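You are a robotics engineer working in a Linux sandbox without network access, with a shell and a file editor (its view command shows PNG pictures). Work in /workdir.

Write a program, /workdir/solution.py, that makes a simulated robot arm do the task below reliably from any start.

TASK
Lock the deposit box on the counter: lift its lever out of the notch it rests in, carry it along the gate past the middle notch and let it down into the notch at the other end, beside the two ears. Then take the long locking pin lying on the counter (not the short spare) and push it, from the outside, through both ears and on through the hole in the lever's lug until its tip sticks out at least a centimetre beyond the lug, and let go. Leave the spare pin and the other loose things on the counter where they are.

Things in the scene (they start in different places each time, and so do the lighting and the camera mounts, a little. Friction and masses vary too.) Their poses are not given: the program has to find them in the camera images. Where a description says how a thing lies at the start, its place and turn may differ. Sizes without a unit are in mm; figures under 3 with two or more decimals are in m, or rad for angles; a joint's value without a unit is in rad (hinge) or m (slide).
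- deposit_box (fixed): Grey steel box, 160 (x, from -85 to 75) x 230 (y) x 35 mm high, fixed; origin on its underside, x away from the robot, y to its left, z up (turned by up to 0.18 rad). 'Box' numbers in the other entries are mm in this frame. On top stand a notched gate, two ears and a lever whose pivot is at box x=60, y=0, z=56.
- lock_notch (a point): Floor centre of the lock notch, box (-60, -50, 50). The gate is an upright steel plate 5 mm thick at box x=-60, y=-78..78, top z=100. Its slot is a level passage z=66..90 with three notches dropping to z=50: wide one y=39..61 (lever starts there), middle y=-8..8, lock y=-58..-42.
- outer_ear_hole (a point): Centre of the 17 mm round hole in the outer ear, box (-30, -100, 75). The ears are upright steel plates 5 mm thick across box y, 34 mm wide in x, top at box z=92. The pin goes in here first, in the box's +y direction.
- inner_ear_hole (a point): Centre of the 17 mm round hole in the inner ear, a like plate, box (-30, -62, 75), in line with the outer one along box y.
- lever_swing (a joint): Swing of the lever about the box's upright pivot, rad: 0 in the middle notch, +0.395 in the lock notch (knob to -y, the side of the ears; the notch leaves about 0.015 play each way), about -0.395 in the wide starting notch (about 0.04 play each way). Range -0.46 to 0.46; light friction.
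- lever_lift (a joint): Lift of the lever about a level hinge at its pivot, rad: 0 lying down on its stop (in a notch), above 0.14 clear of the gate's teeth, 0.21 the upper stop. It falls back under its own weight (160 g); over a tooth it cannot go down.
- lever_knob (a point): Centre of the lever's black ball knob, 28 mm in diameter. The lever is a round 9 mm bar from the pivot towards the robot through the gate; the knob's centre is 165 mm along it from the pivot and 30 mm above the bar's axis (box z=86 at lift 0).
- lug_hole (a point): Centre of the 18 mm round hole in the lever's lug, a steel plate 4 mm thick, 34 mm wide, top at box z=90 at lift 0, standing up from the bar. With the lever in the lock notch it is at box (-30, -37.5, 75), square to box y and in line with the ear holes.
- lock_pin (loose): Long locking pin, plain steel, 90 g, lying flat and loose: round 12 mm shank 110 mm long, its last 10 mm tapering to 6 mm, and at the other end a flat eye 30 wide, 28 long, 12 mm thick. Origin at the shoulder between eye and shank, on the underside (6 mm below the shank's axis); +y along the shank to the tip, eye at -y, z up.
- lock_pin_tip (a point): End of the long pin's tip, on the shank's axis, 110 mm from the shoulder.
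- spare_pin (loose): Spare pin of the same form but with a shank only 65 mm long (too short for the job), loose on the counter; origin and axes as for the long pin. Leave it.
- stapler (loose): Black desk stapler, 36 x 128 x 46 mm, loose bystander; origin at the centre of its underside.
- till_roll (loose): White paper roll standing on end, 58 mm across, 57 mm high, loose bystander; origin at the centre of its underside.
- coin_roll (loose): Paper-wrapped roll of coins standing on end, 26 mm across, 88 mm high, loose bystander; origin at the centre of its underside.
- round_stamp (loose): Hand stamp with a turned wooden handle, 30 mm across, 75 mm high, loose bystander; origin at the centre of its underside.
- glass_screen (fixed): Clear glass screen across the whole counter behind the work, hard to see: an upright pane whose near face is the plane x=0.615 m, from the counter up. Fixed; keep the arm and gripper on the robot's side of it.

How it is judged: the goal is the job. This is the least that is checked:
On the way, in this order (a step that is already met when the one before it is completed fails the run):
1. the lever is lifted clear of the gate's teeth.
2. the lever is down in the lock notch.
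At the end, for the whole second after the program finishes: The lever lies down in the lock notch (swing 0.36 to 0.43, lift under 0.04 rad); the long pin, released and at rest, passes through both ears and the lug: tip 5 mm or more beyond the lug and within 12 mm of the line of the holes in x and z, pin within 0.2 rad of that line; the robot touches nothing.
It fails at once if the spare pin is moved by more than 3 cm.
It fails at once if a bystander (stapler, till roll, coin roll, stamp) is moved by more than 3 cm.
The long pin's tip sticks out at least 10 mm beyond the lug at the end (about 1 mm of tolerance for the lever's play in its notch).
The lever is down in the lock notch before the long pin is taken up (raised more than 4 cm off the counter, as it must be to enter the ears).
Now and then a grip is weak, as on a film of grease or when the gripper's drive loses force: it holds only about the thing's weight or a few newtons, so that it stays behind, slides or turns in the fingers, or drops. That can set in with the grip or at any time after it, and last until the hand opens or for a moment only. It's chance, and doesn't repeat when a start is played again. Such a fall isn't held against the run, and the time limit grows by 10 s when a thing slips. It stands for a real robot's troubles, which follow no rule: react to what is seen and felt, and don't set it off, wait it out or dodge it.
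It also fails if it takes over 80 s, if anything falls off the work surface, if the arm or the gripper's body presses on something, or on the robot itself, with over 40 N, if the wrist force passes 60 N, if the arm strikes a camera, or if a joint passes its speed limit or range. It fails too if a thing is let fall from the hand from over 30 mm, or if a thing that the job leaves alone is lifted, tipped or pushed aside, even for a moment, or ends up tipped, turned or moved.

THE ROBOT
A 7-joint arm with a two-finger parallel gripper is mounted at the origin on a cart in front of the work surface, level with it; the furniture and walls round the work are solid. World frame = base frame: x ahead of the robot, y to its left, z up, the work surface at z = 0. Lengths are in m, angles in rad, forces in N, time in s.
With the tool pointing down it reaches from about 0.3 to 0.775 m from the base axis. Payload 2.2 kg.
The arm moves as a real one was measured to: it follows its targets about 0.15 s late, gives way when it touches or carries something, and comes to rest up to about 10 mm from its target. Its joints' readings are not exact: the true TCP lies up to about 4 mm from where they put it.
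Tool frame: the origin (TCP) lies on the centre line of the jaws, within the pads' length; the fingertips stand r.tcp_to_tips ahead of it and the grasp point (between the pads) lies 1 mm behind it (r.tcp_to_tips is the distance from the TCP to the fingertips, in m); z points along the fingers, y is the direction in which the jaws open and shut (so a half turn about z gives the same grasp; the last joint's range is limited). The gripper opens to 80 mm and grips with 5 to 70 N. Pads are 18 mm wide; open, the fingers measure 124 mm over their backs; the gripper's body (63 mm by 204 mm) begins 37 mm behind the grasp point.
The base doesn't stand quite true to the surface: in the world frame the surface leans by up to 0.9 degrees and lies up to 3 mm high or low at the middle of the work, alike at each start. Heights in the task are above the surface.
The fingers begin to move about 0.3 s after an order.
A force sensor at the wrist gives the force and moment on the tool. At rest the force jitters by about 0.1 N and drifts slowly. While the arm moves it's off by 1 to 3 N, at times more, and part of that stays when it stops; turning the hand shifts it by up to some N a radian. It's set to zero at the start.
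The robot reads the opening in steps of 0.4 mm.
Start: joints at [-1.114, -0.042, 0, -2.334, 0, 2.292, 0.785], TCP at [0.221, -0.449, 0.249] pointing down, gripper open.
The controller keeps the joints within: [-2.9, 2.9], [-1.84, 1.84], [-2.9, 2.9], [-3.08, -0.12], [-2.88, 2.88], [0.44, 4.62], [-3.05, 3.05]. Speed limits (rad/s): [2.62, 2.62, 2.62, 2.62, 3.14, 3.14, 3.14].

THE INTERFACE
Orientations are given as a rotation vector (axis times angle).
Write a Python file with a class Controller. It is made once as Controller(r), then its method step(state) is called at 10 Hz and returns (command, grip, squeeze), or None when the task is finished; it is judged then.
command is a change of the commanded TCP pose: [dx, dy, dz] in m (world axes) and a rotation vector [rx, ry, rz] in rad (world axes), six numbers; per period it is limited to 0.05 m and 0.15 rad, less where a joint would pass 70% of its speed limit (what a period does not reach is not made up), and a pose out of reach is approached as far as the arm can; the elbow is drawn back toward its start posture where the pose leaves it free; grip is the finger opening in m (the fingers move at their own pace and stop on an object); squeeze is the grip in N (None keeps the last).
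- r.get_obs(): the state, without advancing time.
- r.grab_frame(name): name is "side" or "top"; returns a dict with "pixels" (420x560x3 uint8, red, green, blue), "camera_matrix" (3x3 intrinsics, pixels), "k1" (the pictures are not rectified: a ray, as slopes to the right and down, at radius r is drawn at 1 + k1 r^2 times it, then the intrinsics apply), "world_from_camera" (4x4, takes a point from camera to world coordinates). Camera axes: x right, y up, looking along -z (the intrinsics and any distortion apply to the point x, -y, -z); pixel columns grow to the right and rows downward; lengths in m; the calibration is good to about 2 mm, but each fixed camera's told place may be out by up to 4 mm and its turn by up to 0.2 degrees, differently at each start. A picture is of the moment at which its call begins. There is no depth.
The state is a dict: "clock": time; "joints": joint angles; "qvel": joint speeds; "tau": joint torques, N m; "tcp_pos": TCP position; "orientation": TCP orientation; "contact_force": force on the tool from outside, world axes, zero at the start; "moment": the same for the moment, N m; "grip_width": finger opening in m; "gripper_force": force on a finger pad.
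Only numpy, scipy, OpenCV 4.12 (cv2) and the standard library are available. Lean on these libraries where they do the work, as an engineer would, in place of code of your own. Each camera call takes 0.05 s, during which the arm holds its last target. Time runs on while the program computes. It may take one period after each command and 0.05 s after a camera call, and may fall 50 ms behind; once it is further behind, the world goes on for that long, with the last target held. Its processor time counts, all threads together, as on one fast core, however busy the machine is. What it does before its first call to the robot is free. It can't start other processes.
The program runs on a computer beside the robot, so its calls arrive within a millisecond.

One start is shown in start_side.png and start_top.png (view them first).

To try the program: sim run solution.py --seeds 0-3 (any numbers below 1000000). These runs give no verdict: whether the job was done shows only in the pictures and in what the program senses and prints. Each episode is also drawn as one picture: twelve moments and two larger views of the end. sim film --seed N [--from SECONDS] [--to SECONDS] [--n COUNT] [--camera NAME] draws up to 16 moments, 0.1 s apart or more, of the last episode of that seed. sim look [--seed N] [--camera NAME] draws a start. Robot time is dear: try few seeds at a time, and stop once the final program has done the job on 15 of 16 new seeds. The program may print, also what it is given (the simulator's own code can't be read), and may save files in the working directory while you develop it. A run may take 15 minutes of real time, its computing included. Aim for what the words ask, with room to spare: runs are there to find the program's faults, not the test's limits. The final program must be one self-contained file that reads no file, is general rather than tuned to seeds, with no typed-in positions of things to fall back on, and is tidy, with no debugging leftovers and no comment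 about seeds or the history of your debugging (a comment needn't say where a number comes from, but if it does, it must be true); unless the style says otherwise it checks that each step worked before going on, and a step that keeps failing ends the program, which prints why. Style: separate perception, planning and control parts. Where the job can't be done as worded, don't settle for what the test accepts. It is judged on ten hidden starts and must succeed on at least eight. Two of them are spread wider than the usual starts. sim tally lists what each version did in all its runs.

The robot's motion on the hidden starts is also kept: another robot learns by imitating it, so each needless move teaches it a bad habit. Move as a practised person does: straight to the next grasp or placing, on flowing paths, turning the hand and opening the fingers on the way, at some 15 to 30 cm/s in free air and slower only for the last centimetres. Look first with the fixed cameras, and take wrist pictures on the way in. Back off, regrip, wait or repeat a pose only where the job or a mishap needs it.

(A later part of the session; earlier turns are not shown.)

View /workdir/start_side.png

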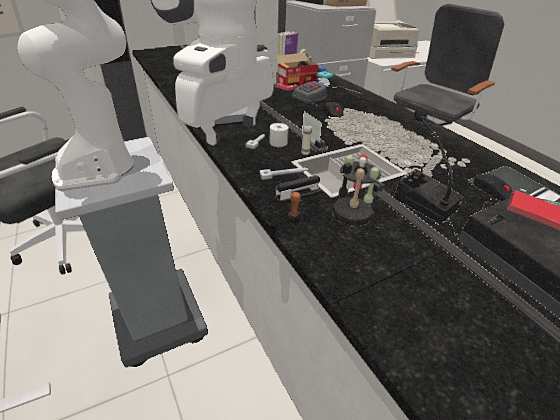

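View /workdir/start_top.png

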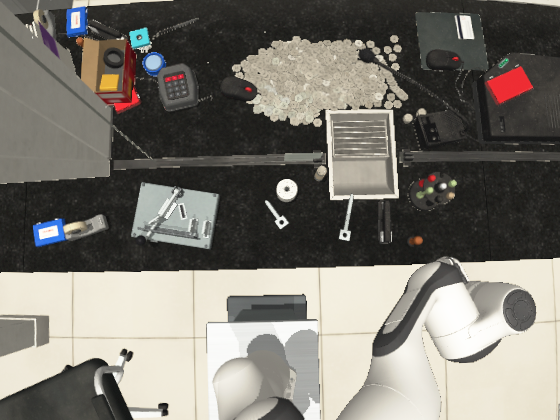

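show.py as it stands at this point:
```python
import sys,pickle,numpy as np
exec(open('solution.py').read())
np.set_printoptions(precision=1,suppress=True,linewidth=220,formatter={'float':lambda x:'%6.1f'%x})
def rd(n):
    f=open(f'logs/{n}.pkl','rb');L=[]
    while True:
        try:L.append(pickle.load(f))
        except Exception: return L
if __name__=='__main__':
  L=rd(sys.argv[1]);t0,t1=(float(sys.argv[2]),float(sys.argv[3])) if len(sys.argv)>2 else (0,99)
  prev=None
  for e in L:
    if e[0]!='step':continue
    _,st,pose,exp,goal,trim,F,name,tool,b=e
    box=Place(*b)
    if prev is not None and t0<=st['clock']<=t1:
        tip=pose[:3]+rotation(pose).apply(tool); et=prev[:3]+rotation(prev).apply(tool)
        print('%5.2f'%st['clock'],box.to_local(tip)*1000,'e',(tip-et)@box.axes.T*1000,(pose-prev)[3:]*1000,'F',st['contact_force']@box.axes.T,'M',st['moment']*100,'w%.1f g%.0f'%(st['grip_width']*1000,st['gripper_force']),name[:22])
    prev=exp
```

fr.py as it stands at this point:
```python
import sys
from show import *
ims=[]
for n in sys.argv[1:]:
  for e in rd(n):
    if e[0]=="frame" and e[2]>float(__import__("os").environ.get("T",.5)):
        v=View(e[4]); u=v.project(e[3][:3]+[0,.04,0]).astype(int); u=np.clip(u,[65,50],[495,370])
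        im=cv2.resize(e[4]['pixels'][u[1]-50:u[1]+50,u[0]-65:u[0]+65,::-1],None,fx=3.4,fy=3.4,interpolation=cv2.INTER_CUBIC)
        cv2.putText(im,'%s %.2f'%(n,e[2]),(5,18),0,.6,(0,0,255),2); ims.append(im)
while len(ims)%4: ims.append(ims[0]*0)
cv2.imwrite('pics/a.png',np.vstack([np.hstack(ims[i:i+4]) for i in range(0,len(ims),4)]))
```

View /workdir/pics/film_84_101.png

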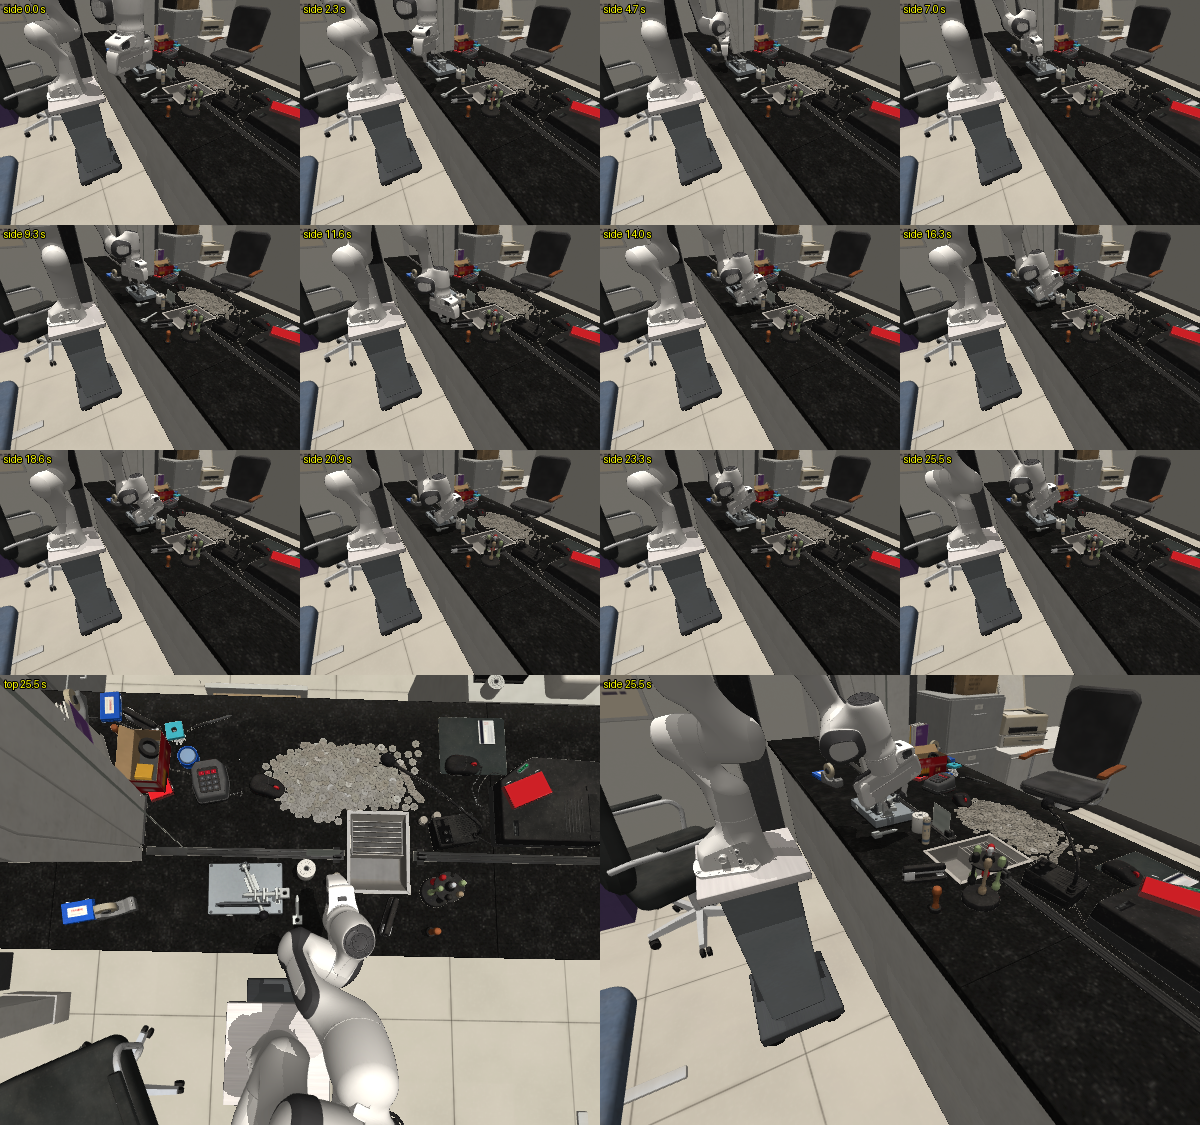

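```bash
cd /workdir; cat fr.py; cat > ov.py <<'E'
import sys
exec(open('show.py').read().split("if __name__")[0])
rows=[]
for n in sys.argv[1:]:
    L=rd(n); tool=None; ims=[]
    for i,e in enumerate(L):
        if e[0]=='step':
            if 'carry' in e[7]: tool=e[8]; last=e[7]
            else: last=e[7]
        elif tool is not None and 'carry' in last:
            _,cam,t,pose,f=e; v=View(f); R=rotation(pose)
            tip=pose[:3]+R.apply(tool); ax=R.apply([np.sign(tool[0]),0,0])
            c=v.project(tip-0.06*ax); S=8;H=36
            M=np.array([[S,0,H*S-c[0]*S],[0,S,H*S-c[1]*S]])
            im=cv2.warpAffine(f['pixels'],M,(2*H*S,2*H*S),flags=cv2.INTER_CUBIC)
            for s in np.arange(0,.125,.02):
                p=(v.project(tip-s*ax)-c+H)*S; cv2.circle(im,tuple(int(x) for x in p),3,(255,0,0),-1)
            cv2.putText(im,f'{n} {cam} {t:.1f}',(5,25),0,.8,(255,255,0),2); ims.append(cv2.resize(im,(380,380)))
            print(n,cam,t,v.pose[:3,3],tip*1000)
    ims=ims[-5:]; ims+=[ims[0]*0]*(5-len(ims)); rows.append(np.hstack(ims))
cv2.imwrite('pics/a.png',np.vstack(rows)[...,::-1])
E
python3 ov.py 16 14 17
```

View /workdir/pics/a.png

```text
import sys
from show import *
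ims=[]
for n in sys.argv[1:]:
  for e in rd(n):
    if e[0]=="frame" and e[2]>float(__import__("os").environ.get("T",.5)):
        v=View(e[4]); u=v.project(e[3][:3]+[0,.04,0]).astype(int); u=np.clip(u,[65,50],[495,370])
        im=cv2.resize(e[4]['pixels'][u[1]-50:u[1]+50,u[0]-65:u[0]+65,::-1],None,fx=3.4,fy=3.4,interpolation=cv2.INTER_CUBIC)
        cv2.putText(im,'%s %.2f'%(n,e[2]),(5,18),0,.6,(0,0,255),2); ims.append(im)
while len(ims)%4: ims.append(ims[0]*0)
cv2.imwrite('pics/a.png',np.vstack([np.hstack(ims[i:i+4]) for i in range(0,len(ims),4)]))
16 top 12.5583 [   0.3   -0.0    1.2] [ 448.1 -179.4   68.7]
16 top 13.1083 [   0.3   -0.0    1.2] [ 440.8 -114.7   78.1]
16 top 13.6583 [   0.3   -0.0    1.2] [ 448.5  -71.1   79.0]
16 top 14.2083 [   0.3   -0.0    1.2] [ 474.5  -40.7   79.9]
14 side 17.375 [  -0.0   -1.0    0.5] [ 420.4 -264.2   27.1]
14 side 17.925 [  -0.0   -1.0    0.5] [ 420.7 -235.5   62.0]
14 side 18.475 [  -0.0   -1.0    0.5] [ 454.2 -168.2   75.7]
14 side 19.025 [  -0.0   -1.0    0.5] [ 461.0  -77.0   76.8]
14 top 19.575 [   0.3   -0.1    1.2] [ 434.0   19.9   78.1]
14 top 20.125 [   0.3   -0.1    1.2] [ 385.9   90.5   80.0]
14 top 20.675 [   0.3   -0.1    1.2] [ 374.4  140.3   77.3]
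17 top 17.0167 [   0.3   -0.1    1.2] [ 515.4 -117.6   91.6]
17 top 17.5667 [   0.3   -0.1    1.2] [ 450.6  -34.9  107.6]
17 top 18.1167 [   0.3   -0.1    1.2] [ 389.3   36.5  101.1]
17 top 18.6667 [   0.3   -0.1    1.2] [ 397.9   78.2   82.4]
```

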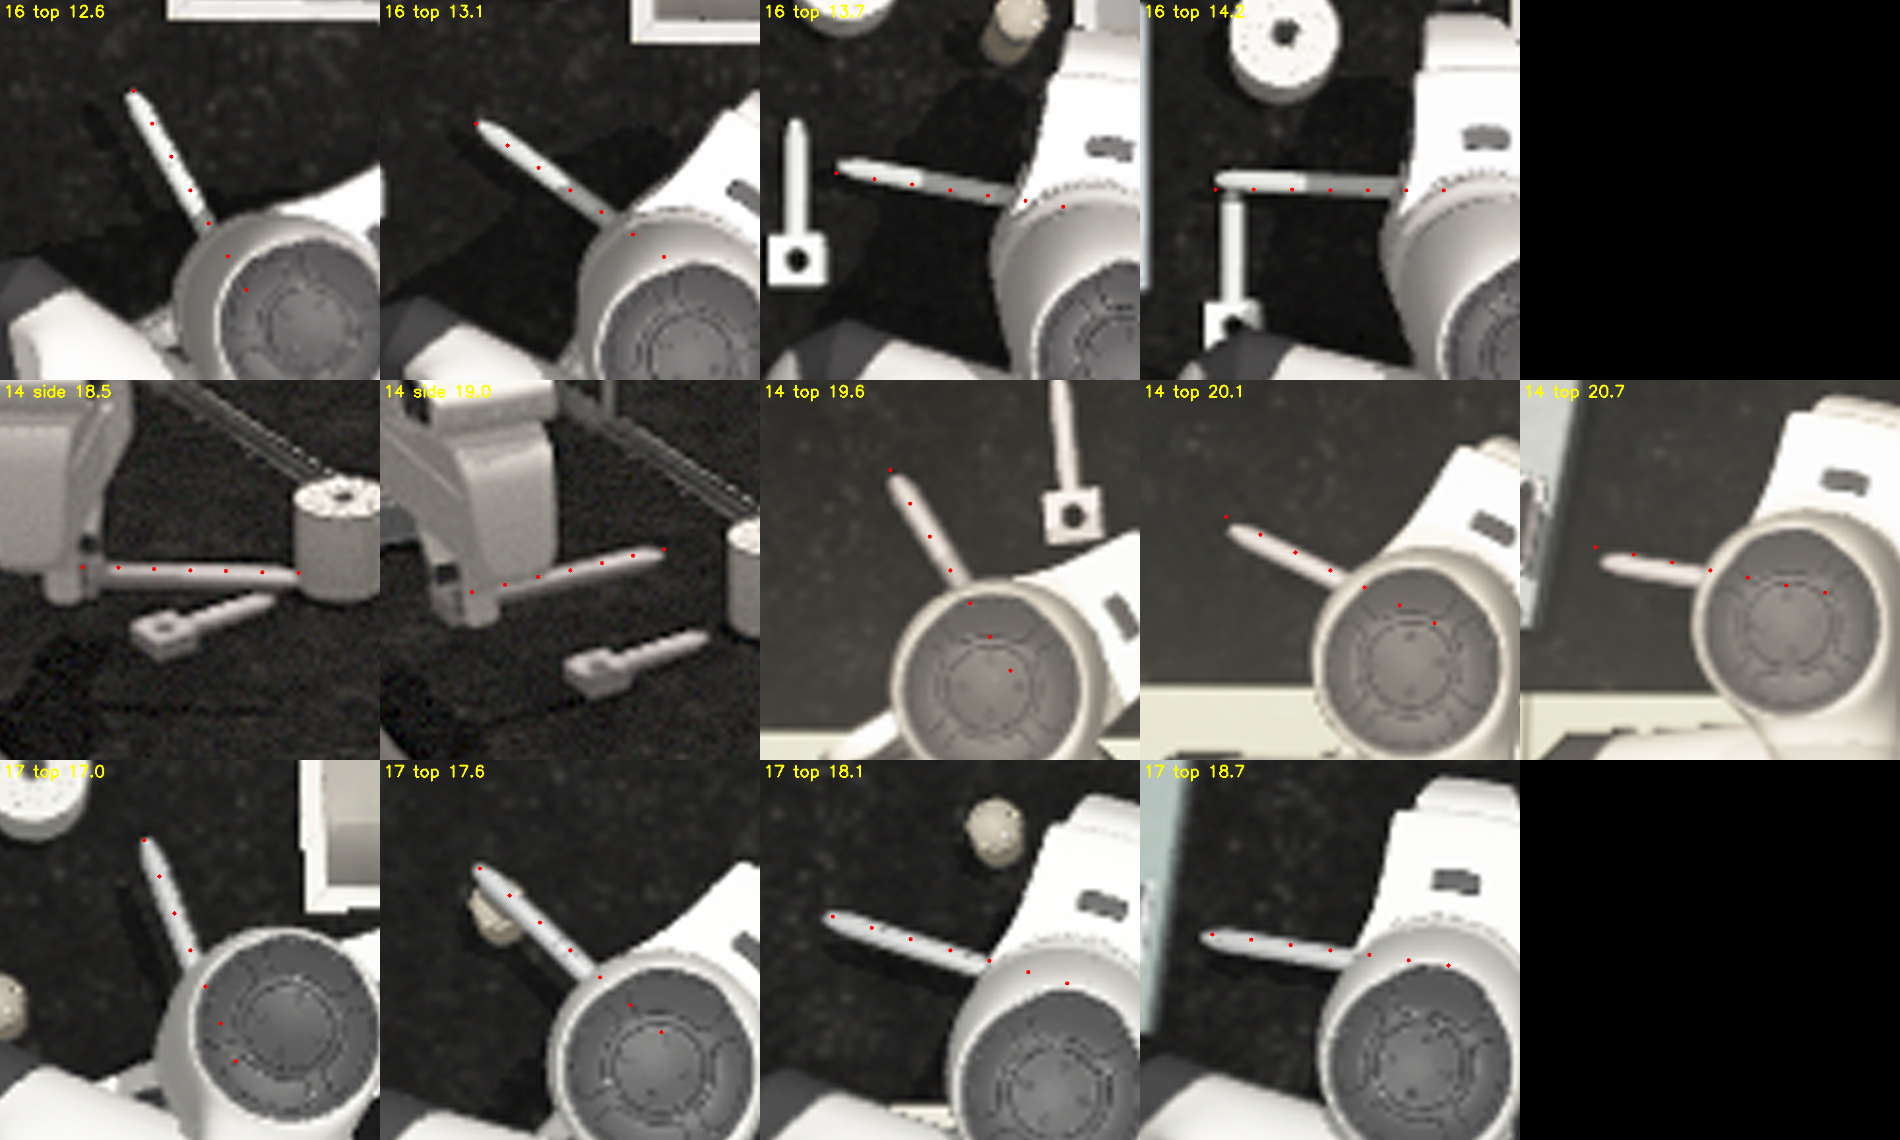

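```bash
cd /workdir; cat > ov2.py <<'E'
import sys
exec(open('show.py').read().split("if __name__")[0])
np.set_printoptions(formatter=None,precision=3)
for n in sys.argv[1:]:
    L=rd(n); tool=None; err=None; k=0
    for i,e in enumerate(L):
        if e[0]=='step':
            last=e[7]; st=e[1]
            if 'carry' in last: tool=e[8]
        else:
            _,cam,t,pose,f=e
            if cam!='top': continue
            v=View(f,err); R=rotation(pose)
            if k<2: err=(err or CameraError(v.pose[:3,3])).refined(v,pose[:3],R); k+=1; continue
            if 'carry' not in last: continue
            tip=pose[:3]+R.apply(tool); ax=R.apply([np.sign(tool[0]),0,0]); left=np.cross(UP,ax)
            s=sight_shank(v,tip,ax,.123)
            if not s: print(n,t,None); continue
            back=np.arange(.012,.075,.002); ln=tip-back[:,None]*ax+s[0]*(.123-back[:,None])*left; N=np.tile(left,(len(back),1))
            ed=[edge_offsets(v,ln+sg*.006*left,sg*N,.005)[0] for sg in (1,-1)]
            ok=np.abs(ed[0]+ed[1]+.0015)<.0012
            lat=(ed[0]-ed[1])/2+s[0]*(.123-back)
            p=np.polyfit((.123-back)[ok],lat[ok],1)
            e2=CameraError(v.pose[:3,3]).refined(View(f),pose[:3],R)
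            cap=pose[:3]+R.apply([0,0,-.281])
            print(n,'%.1f'%t,'turn %.3f ahead %.1f slope %.3f off %.1f'%(s[0],s[1]*1e3,p[0],p[1]*1e3),'pose',pose[3:],'q7 %.2f'%st['joints'][6],'w %.1f'%(st['grip_width']*1e3), 'capres',(e2.sightings[0][1]-err.at(cap))[:2]*1e3 if e2.sightings else None)
E
python3 ov2.py 6 7 8 9 10 11 12 13 14 15 16 17; python3 show.py 14 16 22 | cut -c1-200
```

```text
6 13.4 turn -0.005 ahead 2.0 slope -0.018 off 1.3 pose [ 0.307 -0.006 -0.104] q7 0.32 w 29.5 capres [-0.705  0.092]
6 13.9 turn 0.002 ahead 0.0 slope -0.033 off 3.1 pose [ 0.85   0.001 -0.124] q7 -0.06 w 29.5 capres [-0.85   0.164]
6 14.5 turn 0.008 ahead 3.0 slope -0.014 off 1.9 pose [ 1.393  0.003 -0.144] q7 -0.52 w 29.5 capres [-1.177  0.178]
6 15.0 turn 0.008 ahead 3.5 slope -0.008 off 1.5 pose [ 1.658 -0.004 -0.17 ] q7 -0.81 w 29.5 capres [-1.093  0.061]
7 13.9417 None
7 14.5 turn 0.017 ahead 0.0 slope -0.002 off 1.4 pose [-1.725 -0.003  0.131] q7 1.84 w 29.5 capres [-0.963 -0.181]
8 18.4 turn 0.018 ahead -2.5 slope -0.002 off 1.6 pose [-1.395  0.003  0.155] q7 1.83 w 29.5 capres [-1.228 -0.74 ]
9 18.0667 None
9 18.6 turn 0.006 ahead 1.0 slope -0.016 off 2.0 pose [-1.758  0.     0.052] q7 2.17 w 29.5 capres [-0.694  0.18 ]
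9 19.2 turn 0.005 ahead 1.0 slope 0.004 off 0.0 pose [-1.743 -0.002  0.068] q7 2.47 w 29.5 capres [-0.918  0.172]
10 13.0 turn 0.016 ahead 1.0 slope -0.006 off 1.9 pose [ 0.961 -0.008 -0.09 ] q7 -0.73 w 29.5 capres [-0.945  0.088]
10 13.5 turn 0.018 ahead 1.5 slope -0.003 off 1.8 pose [ 1.335 -0.011 -0.129] q7 -0.85 w 29.5 capres [-1.09  -0.081]
10 14.1 turn 0.018 ahead 1.5 slope -0.006 off 2.1 pose [ 1.497 -0.014 -0.122] q7 -0.93 w 29.5 capres [-1.107 -0.21 ]
11 16.6 turn -0.004 ahead 3.0 slope -0.016 off 0.9 pose [ 0.33  -0.007 -0.   ] q7 -0.01 w 29.5 capres [-0.415 -0.269]
11 17.1 turn -0.006 ahead 0.0 slope -0.017 off 0.9 pose [ 0.722 -0.005 -0.03 ] q7 -0.17 w 29.5 capres [-0.447  0.05 ]
11 17.7 turn -0.008 ahead 3.5 slope -0.019 off 1.0 pose [ 1.23  -0.007 -0.064] q7 -0.51 w 29.5 capres [-0.741 -0.093]
11 18.2 turn -0.009 ahead 3.5 slope -0.032 off 2.2 pose [ 1.452 -0.008 -0.073] q7 -0.69 w 29.5 capres [-0.753  0.064]
12 19.8 turn 0.009 ahead 0.0 slope -0.023 off 2.8 pose [ 0.566 -0.011 -0.094] q7 0.01 w 29.5 capres [-0.866 -0.03 ]
12 20.4 turn 0.016 ahead 1.0 slope 0.008 off 0.8 pose [ 1.054 -0.001 -0.107] q7 -0.36 w 29.5 capres [-1.137 -0.144]
12 20.9 turn 0.030 ahead -0.5 slope -0.006 off 2.9 pose [ 1.519 -0.006 -0.104] q7 -0.78 w 29.5 capres [-1.372 -0.487]
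12 21.4 turn 0.029 ahead 0.5 slope 0.075 off -4.5 pose [ 1.702 -0.01  -0.111] q7 -0.95 w 29.5 capres [-1.37  -0.864]
13 19.6 turn -0.002 ahead 3.5 slope -0.026 off 2.1 pose [ 0.313 -0.009 -0.072] q7 0.22 w 29.5 capres [-0.929 -0.285]
13 20.2 turn -0.002 ahead 2.0 slope -0.022 off 1.7 pose [ 0.794  0.002 -0.076] q7 -0.14 w 29.5 capres [-1.046 -0.414]
13 20.7 turn 0.000 ahead 2.5 slope -0.019 off 1.8 pose [ 1.254  0.002 -0.059] q7 -0.52 w 29.5 capres [-1.139 -0.232]
13 21.3 turn 0.004 ahead 3.0 slope 0.001 off 0.3 pose [ 1.421 -0.009 -0.084] q7 -0.65 w 29.5 capres [-1.435 -0.217]
14 19.6 turn 0.016 ahead -2.0 slope 0.034 off -1.6 pose [ 0.551 -0.    -0.052] q7 0.35 w 29.5 capres [-1.56  -1.863]
14 20.1 turn 0.046 ahead -2.0 slope 0.023 off 2.0 pose [ 1.112 -0.002 -0.067] q7 -0.18 w 29.5 capres [-2.409 -1.525]
14 20.7 turn 0.058 ahead -1.5 slope 0.033 off 2.2 pose [ 1.385 -0.003 -0.069] q7 -0.49 w 29.5 capres [-2.295 -2.274]
15 13.1 turn 0.017 ahead 0.0 slope 0.004 off 1.0 pose [ 0.491 -0.009 -0.061] q7 -0.35 w 29.5 capres [-0.038  0.304]
15 13.6 turn 0.015 ahead 1.5 slope -0.000 off 1.3 pose [ 0.954 -0.011 -0.131] q7 -0.59 w 29.5 capres [-0.564  0.662]
15 14.2 turn 0.012 ahead 2.0 slope 0.003 off 0.7 pose [ 1.403 -0.016 -0.171] q7 -0.91 w 29.5 capres [-0.771  0.181]
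15 14.7 turn 0.011 ahead 2.0 slope 0.000 off 0.9 pose [ 1.633 -0.016 -0.234] q7 -1.12 w 29.5 capres [-1.032  0.124]
16 12.6 turn -0.000 ahead -0.5 slope -0.008 off 0.7 pose [ 0.531 -0.01  -0.108] q7 -0.30 w 29.5 capres [-0.133  0.716]
16 13.1 turn -0.019 ahead -2.0 slope -0.027 off 0.6 pose [ 0.972 -0.003 -0.208] q7 -0.55 w 29.1 capres [-0.497  0.832]
16 13.7 turn -0.048 ahead -2.0 slope -0.044 off -0.3 pose [ 1.446  0.007 -0.301] q7 -0.89 w 29.1 capres [-0.731  0.309]
16 14.2 turn -0.056 ahead -1.5 slope -0.047 off -0.7 pose [ 1.594 -0.014 -0.358] q7 -1.02 w 29.1 capres [-1.016  0.145]
17 17.0 turn -0.024 ahead 3.5 slope -0.038 off 1.2 pose [ 0.376 -0.008 -0.02 ] q7 0.07 w 29.5 capres [-0.44   0.188]
17 17.6 turn -0.024 ahead 4.0 slope -0.046 off 1.5 pose [ 0.825 -0.008 -0.09 ] q7 -0.22 w 29.5 capres [-0.674  0.328]
17 18.1 turn -0.018 ahead 4.5 slope -0.031 off 1.0 pose [ 1.287 -0.013 -0.157] q7 -0.70 w 29.5 capres [-1.357  0.418]
17 18.7 turn -0.017 ahead 5.0 slope -0.019 off 0.1 pose [ 1.435 -0.005 -0.171] q7 -0.96 w 29.5 capres [-1.19   0.149]
16.07 [  60.5 -438.5   10.3] e [   3.6   -0.7   -0.5] [   1.4    5.2    3.2] F [  -0.5   -0.3   -0.1] M [  -1.7    1.1   -0.0] w46.1 g0 bring_pin/travel/follo
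16.18 [  58.3 -434.7   10.6] e [   2.6   -3.3   -0.3] [   2.2    5.6    1.1] F [  -0.4    0.2    0.0] M [  -5.2    2.1    0.7] w46.1 g0 bring_pin/travel/follo
16.27 [  56.4 -429.6   10.5] e [   1.5   -2.9   -0.4] [   3.1    5.5   -0.7] F [  -1.1   -0.0    0.5] M [  -4.4    1.9    0.6] w46.1 g0 bring_pin/close/hold/f
16.38 [  54.9 -423.6   10.4] e [   0.6   -0.3   -0.6] [   3.9    5.0   -1.5] F [  -0.1   -0.0    0.5] M [   1.4    1.4    0.3] w46.1 g0 bring_pin/close/hold/f
16.48 [  54.1 -419.7   10.5] e [   0.1    1.9   -0.5] [   4.3    4.2   -1.2] F [  -0.7    0.6    0.4] M [   4.3    0.0    0.2] w46.1 g0 bring_pin/close/hold/f
16.57 [  53.7 -419.6   10.8] e [  -0.1    1.4   -0.2] [   2.6    2.3   -0.5] F [  -0.1    0.1    0.1] M [  -1.2    0.4   -0.3] w46.1 g0 bring_pin/close/hold/f
16.68 [  53.4 -420.7   11.1] e [  -0.4    0.2    0.1] [   0.4    0.5   -0.2] F [  -0.2   -0.0    0.3] M [  -3.0    0.9    0.1] w39.7 g0 bring_pin/close/hold/f
16.77 [  53.4 -421.0   11.2] e [  -0.5   -0.0    0.2] [  -0.9   -0.5    0.2] F [   0.1   -0.1   -0.3] M [  -2.7   -2.2    4.9] w30.2 g7 bring_pin/close/hold/f
16.88 [  53.3 -421.0   11.2] e [  -0.5    0.0    0.2] [  -1.5   -0.9    0.1] F [  -0.6   -0.1    0.0] M [  -5.9    2.7    0.1] w29.5 g59 bring_pin/close/hold/f
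16.98 [  75.4 -542.2    6.0] e [  -0.7    0.0    0.4] [  -1.5   -1.1   -0.1] F [  -0.4   -0.1    0.2] M [  -5.6    4.0   -0.7] w29.5 g59 bring_pin/carry
17.07 [  75.4 -542.1    6.0] e [  -0.6    0.1   -0.2] [  -1.1   -1.4   -0.1] F [  -0.4   -0.1   -0.6] M [  -2.7    0.4    0.3] w29.5 g59 bring_pin/carry
17.18 [  74.9 -541.8    6.8] e [  -1.1    0.3   -2.2] [  -1.2   -1.6   -0.3] F [  -0.6    0.0   -1.7] M [   1.8    0.3   -0.1] w29.5 g59 bring_pin/carry
17.27 [  74.9 -541.3   12.3] e [  -0.9    0.5   -3.2] [  -2.7   -1.2   -1.0] F [   0.4    0.2   -2.7] M [   2.6    1.9   -0.8] w29.5 g59 bring_pin/carry
17.38 [  75.7 -540.4   25.0] e [   0.7    0.5   -0.8] [  -9.5   -1.7   -0.4] F [  -0.0   -1.1   -0.7] M [  -3.0   -7.6   -2.1] w29.5 g59 bring_pin/carry
17.52 [  71.3 -536.0   46.1] e [  -1.9    3.0    8.2] [   0.7   -2.2   -0.6] F [   0.2    0.3   -0.8] M [   1.9   -3.8   -3.1] w29.5 g59 bring_pin/carry
17.62 [  66.1 -532.8   53.8] e [  -4.8    3.0    4.5] [  -7.4   -2.9   -1.5] F [  -0.0    1.3   -0.0] M [   2.8   -1.8   -1.4] w29.5 g59 bring_pin/carry
17.73 [  62.1 -529.1   56.3] e [  -7.0    1.7   -1.7] [ -15.7   -1.5   -6.2] F [  -0.4   -0.0    2.9] M [   1.0   10.9   -1.9] w29.5 g59 bring_pin/carry
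17.82 [  64.7 -522.2   57.3] e [  -4.8    1.4   -6.4] [ -17.9    0.9   -8.3] F [   0.1    0.6    0.2] M [   0.1    5.3   -1.2] w29.5 g59 bring_pin/carry
17.93 [  71.4 -511.8   59.6] e [  -1.1    2.1   -7.7] [ -18.0    1.9   -5.6] F [  -0.2    0.6   -0.9] M [   3.4   -0.0   -0.5] w29.5 g59 bring_pin/carry
18.07 [  79.3 -495.7   64.9] e [   2.4    6.0   -5.0] [  17.3    0.2   -0.8] F [  -0.1    2.2   -0.1] M [   5.6    2.9   -2.0] w29.5 g59 bring_pin/carry
18.18 [  83.7 -485.8   68.2] e [   2.2    2.0   -3.5] [  -6.4   -2.2    2.1] F [   0.2    0.2   -0.8] M [   1.5    1.6   -1.2] w29.5 g59 bring_pin/carry
18.27 [  88.2 -472.7   70.6] e [   2.5   -0.1   -2.4] [ -16.1   -3.4    3.0] F [  -0.1   -1.6   -1.1] M [   2.2    2.4   -0.3] w29.5 g59 bring_pin/carry
18.38 [  91.5 -456.9   72.0] e [   2.5   -0.6   -1.9] [ -19.6   -2.6    2.5] F [   0.4   -0.4   -2.2] M [   4.8    2.2   -1.1] w29.5 g59 bring_pin/carry
18.48 [  93.3 -439.8   72.6] e [   2.0   -0.8   -2.1] [ -20.8    0.3    1.5] F [  -0.6    0.3   -2.7] M [   6.9    3.5   -0.8] w29.5 g59 bring_pin/carry
18.62 [  93.5 -416.2   72.9] e [   1.1    4.8   -2.3] [  17.6    5.3   -0.5] F [  -0.3    1.0    0.1] M [   9.0    6.5   -2.5] w29.5 g59 bring_pin/carry
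18.73 [  93.5 -402.3   73.4] e [   1.3    0.0   -2.1] [  -6.1    5.8    0.3] F [   0.9    0.3    0.2] M [   3.5    3.2   -1.8] w29.5 g59 bring_pin/carry
18.82 [  92.3 -385.7   73.4] e [   1.7   -2.4   -2.3] [ -16.3    6.0    1.4] F [   0.2    0.3    0.1] M [   6.2    4.4   -1.2] w29.5 g59 bring_pin/carry
18.93 [  89.3 -367.6   73.1] e [   1.9   -3.4   -2.7] [ -20.2    5.7    2.5] F [  -0.9   -0.3   -1.0] M [   6.0    5.9   -0.5] w29.5 g59 bring_pin/carry
19.02 [  84.9 -348.7   72.9] e [   2.1   -3.6   -2.9] [ -21.4    5.1    3.5] F [  -0.2   -0.0    0.6] M [   7.2    7.4   -0.3] w29.5 g59 bring_pin/carry
19.18 [  76.6 -322.7   73.3] e [  -0.0    3.5   -2.6] [  18.4    3.4    3.3] F [   0.4    2.1   -1.1] M [   9.6   10.9   -1.5] w29.5 g59 bring_pin/carry
19.27 [  70.9 -308.2   73.8] e [   1.9   -0.5   -2.1] [  -4.6    2.5    3.9] F [   0.5    0.4   -0.8] M [   4.9    9.1   -1.1] w29.5 g59 bring_pin/carry
19.38 [  63.1 -291.8   73.9] e [   3.0   -2.1   -1.9] [ -14.2    1.8    4.5] F [   1.6    1.3   -1.5] M [   4.6   10.5   -0.6] w29.5 g59 bring_pin/carry
19.48 [  53.3 -274.5   73.8] e [   3.4   -2.1   -2.0] [ -17.5    1.1    5.3] F [   0.8    0.6   -0.8] M [   5.8   12.7    0.0] w29.5 g59 bring_pin/carry
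19.57 [  42.2 -257.6   73.7] e [   3.5   -1.4   -2.0] [ -18.3    0.3    5.8] F [   1.4    1.1   -2.6] M [   5.8   13.6    0.7] w29.5 g59 bring_pin/carry
19.73 [  25.6 -236.1   73.9] e [  -1.0    4.8   -1.8] [  23.4   -0.3    4.4] F [   1.0    1.8   -1.0] M [   6.7   17.1   -0.2] w29.5 g59 bring_pin/carry
19.82 [  15.5 -225.1   74.1] e [   1.7    1.8   -1.6] [   1.6    0.2    4.1] F [   0.1    0.9   -0.0] M [   3.9   15.9   -0.1] w29.5 g59 bring_pin/carry
19.93 [   3.8 -214.1   74.0] e [   2.8   -0.0   -1.6] [  -8.6    1.3    3.9] F [   0.7    1.3   -0.1] M [   3.5   15.2    1.0] w29.5 g59 bring_pin/carry
20.02 [  -8.5 -204.3   73.8] e [   2.5   -1.4   -1.8] [ -16.0    2.3    7.3] F [  -0.7    2.7   -0.5] M [   3.5   27.5    2.0] w29.5 g59 bring_pin/carry
20.12 [ -17.0 -196.0   75.4] e [   3.4   -2.4   -0.0] [ -21.6   -0.5    5.6] F [  -1.5    3.0   -0.2] M [   2.9   25.0    2.2] w29.5 g59 bring_pin/carry
20.27 [ -20.1 -186.5   79.2] e [   5.9   -1.2    3.9] [   1.3   -3.7   -4.3] F [   0.5    2.6    0.1] M [  -4.4   13.4    1.5] w29.5 g59 bring_pin/carry
20.38 [ -22.8 -180.0   78.5] e [   5.6   -3.2    3.3] [ -12.7   -2.1   -3.8] F [   1.1    0.7   -0.5] M [ -11.3   16.8    1.0] w29.5 g59 bring_pin/carry
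20.48 [ -27.8 -169.4   75.8] e [   1.4   -2.1    0.7] [ -18.1   -0.8    2.4] F [   0.1    1.3   -1.5] M [  -6.6   15.9    1.5] w29.5 g59 bring_pin/carry
20.57 [ -33.9 -157.4   73.1] e [  -4.2    0.0   -2.0] [ -17.6   -0.9    9.7] F [   0.4    2.5   -0.5] M [   4.8   22.5    2.8] w29.5 g59 bring_pin/carry
20.68 [ -43.8 -150.4   72.0] e [  -6.8   -0.1   -2.5] [ -10.8   -1.7   10.8] F [  -0.5    2.4   -0.6] M [   3.6   23.8    2.7] w29.5 g59 bring_pin/insert/push/
20.82 [ -41.4 -144.0   73.7] e [  -4.7   -0.6   -0.8] [   0.3   -3.7    4.0] F [   1.1    1.9   -0.7] M [  -1.0   17.9    1.5] w29.5 g59 bring_pin/insert/push/
20.93 [ -39.4 -142.1   74.4] e [  -3.5   -4.0   -0.1] [   6.8   -4.0    0.8] F [  -0.4    2.5   -1.2] M [  -7.2   20.7    2.1] w29.5 g59 bring_pin/insert/push/
21.02 [ -36.8 -138.8   74.7] e [  -2.3   -4.9    0.1] [  10.1   -3.6   -0.7] F [   0.2    1.6   -0.9] M [  -9.2   19.7    0.9] w29.5 g59 bring_pin/insert/push/
21.12 [ -34.7 -133.0   74.7] e [  -1.7   -2.9   -0.1] [  12.4   -3.0   -0.5] F [   0.4    1.3   -1.7] M [  -5.9   20.4    1.8] w29.5 g59 bring_pin/insert/push/
21.23 [ -33.4 -126.2   74.5] e [  -1.6    0.2   -0.4] [  12.6   -2.9    0.5] F [  -0.9    1.1   -0.4] M [  -1.7   21.3    1.9] w29.5 g59 bring_pin/insert/push/
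21.32 [ -32.3 -120.6   74.3] e [  -1.4    2.0   -0.7] [  10.5   -2.7    1.7] F [  -0.4    1.7   -1.1] M [  -1.0   20.9    2.0] w29.5 g59 bring_pin/insert/push/
21.43 [ -31.2 -116.8   74.2] e [  -0.9    2.1   -0.8] [   7.2   -2.4    2.4] F [  -0.3    2.5   -1.4] M [  -2.4   20.8    1.1] w29.5 g59 bring_pin/insert/push/
21.52 [ -30.4 -113.8   74.2] e [  -0.4    1.4   -0.8] [   4.6   -1.9    2.5] F [  -0.3    2.0   -1.2] M [  -4.5   21.6    1.3] w29.5 g59 bring_pin/insert/push/
21.62 [ -30.1 -110.7   74.3] e [  -0.1    0.8   -0.7] [   3.1   -1.5    2.3] F [  -0.2    1.6   -0.7] M [  -5.0   20.8    1.3] w29.5 g59 bring_pin/insert/push/
21.73 [ -30.2 -107.0   74.4] e [  -0.2    0.7   -0.6] [   2.5   -1.4    2.0] F [  -0.0    1.9   -0.4] M [  -3.2   21.1    0.9] w29.5 g59 bring_pin/insert/push/
21.82 [ -30.4 -103.3   74.6] e [  -0.4    0.7   -0.4] [   2.3   -1.3    1.8] F [  -0.5    2.1   -1.3] M [  -2.3   20.6    0.8] w29.5 g59 bring_pin/insert/push/
21.93 [ -30.6  -99.6   74.7] e [  -0.6    0.6   -0.3] [   1.9   -1.2    1.5] F [  -0.6    2.0   -0.5] M [  -2.7   21.5    2.2] w29.5 g59 bring_pin/insert/push/
```

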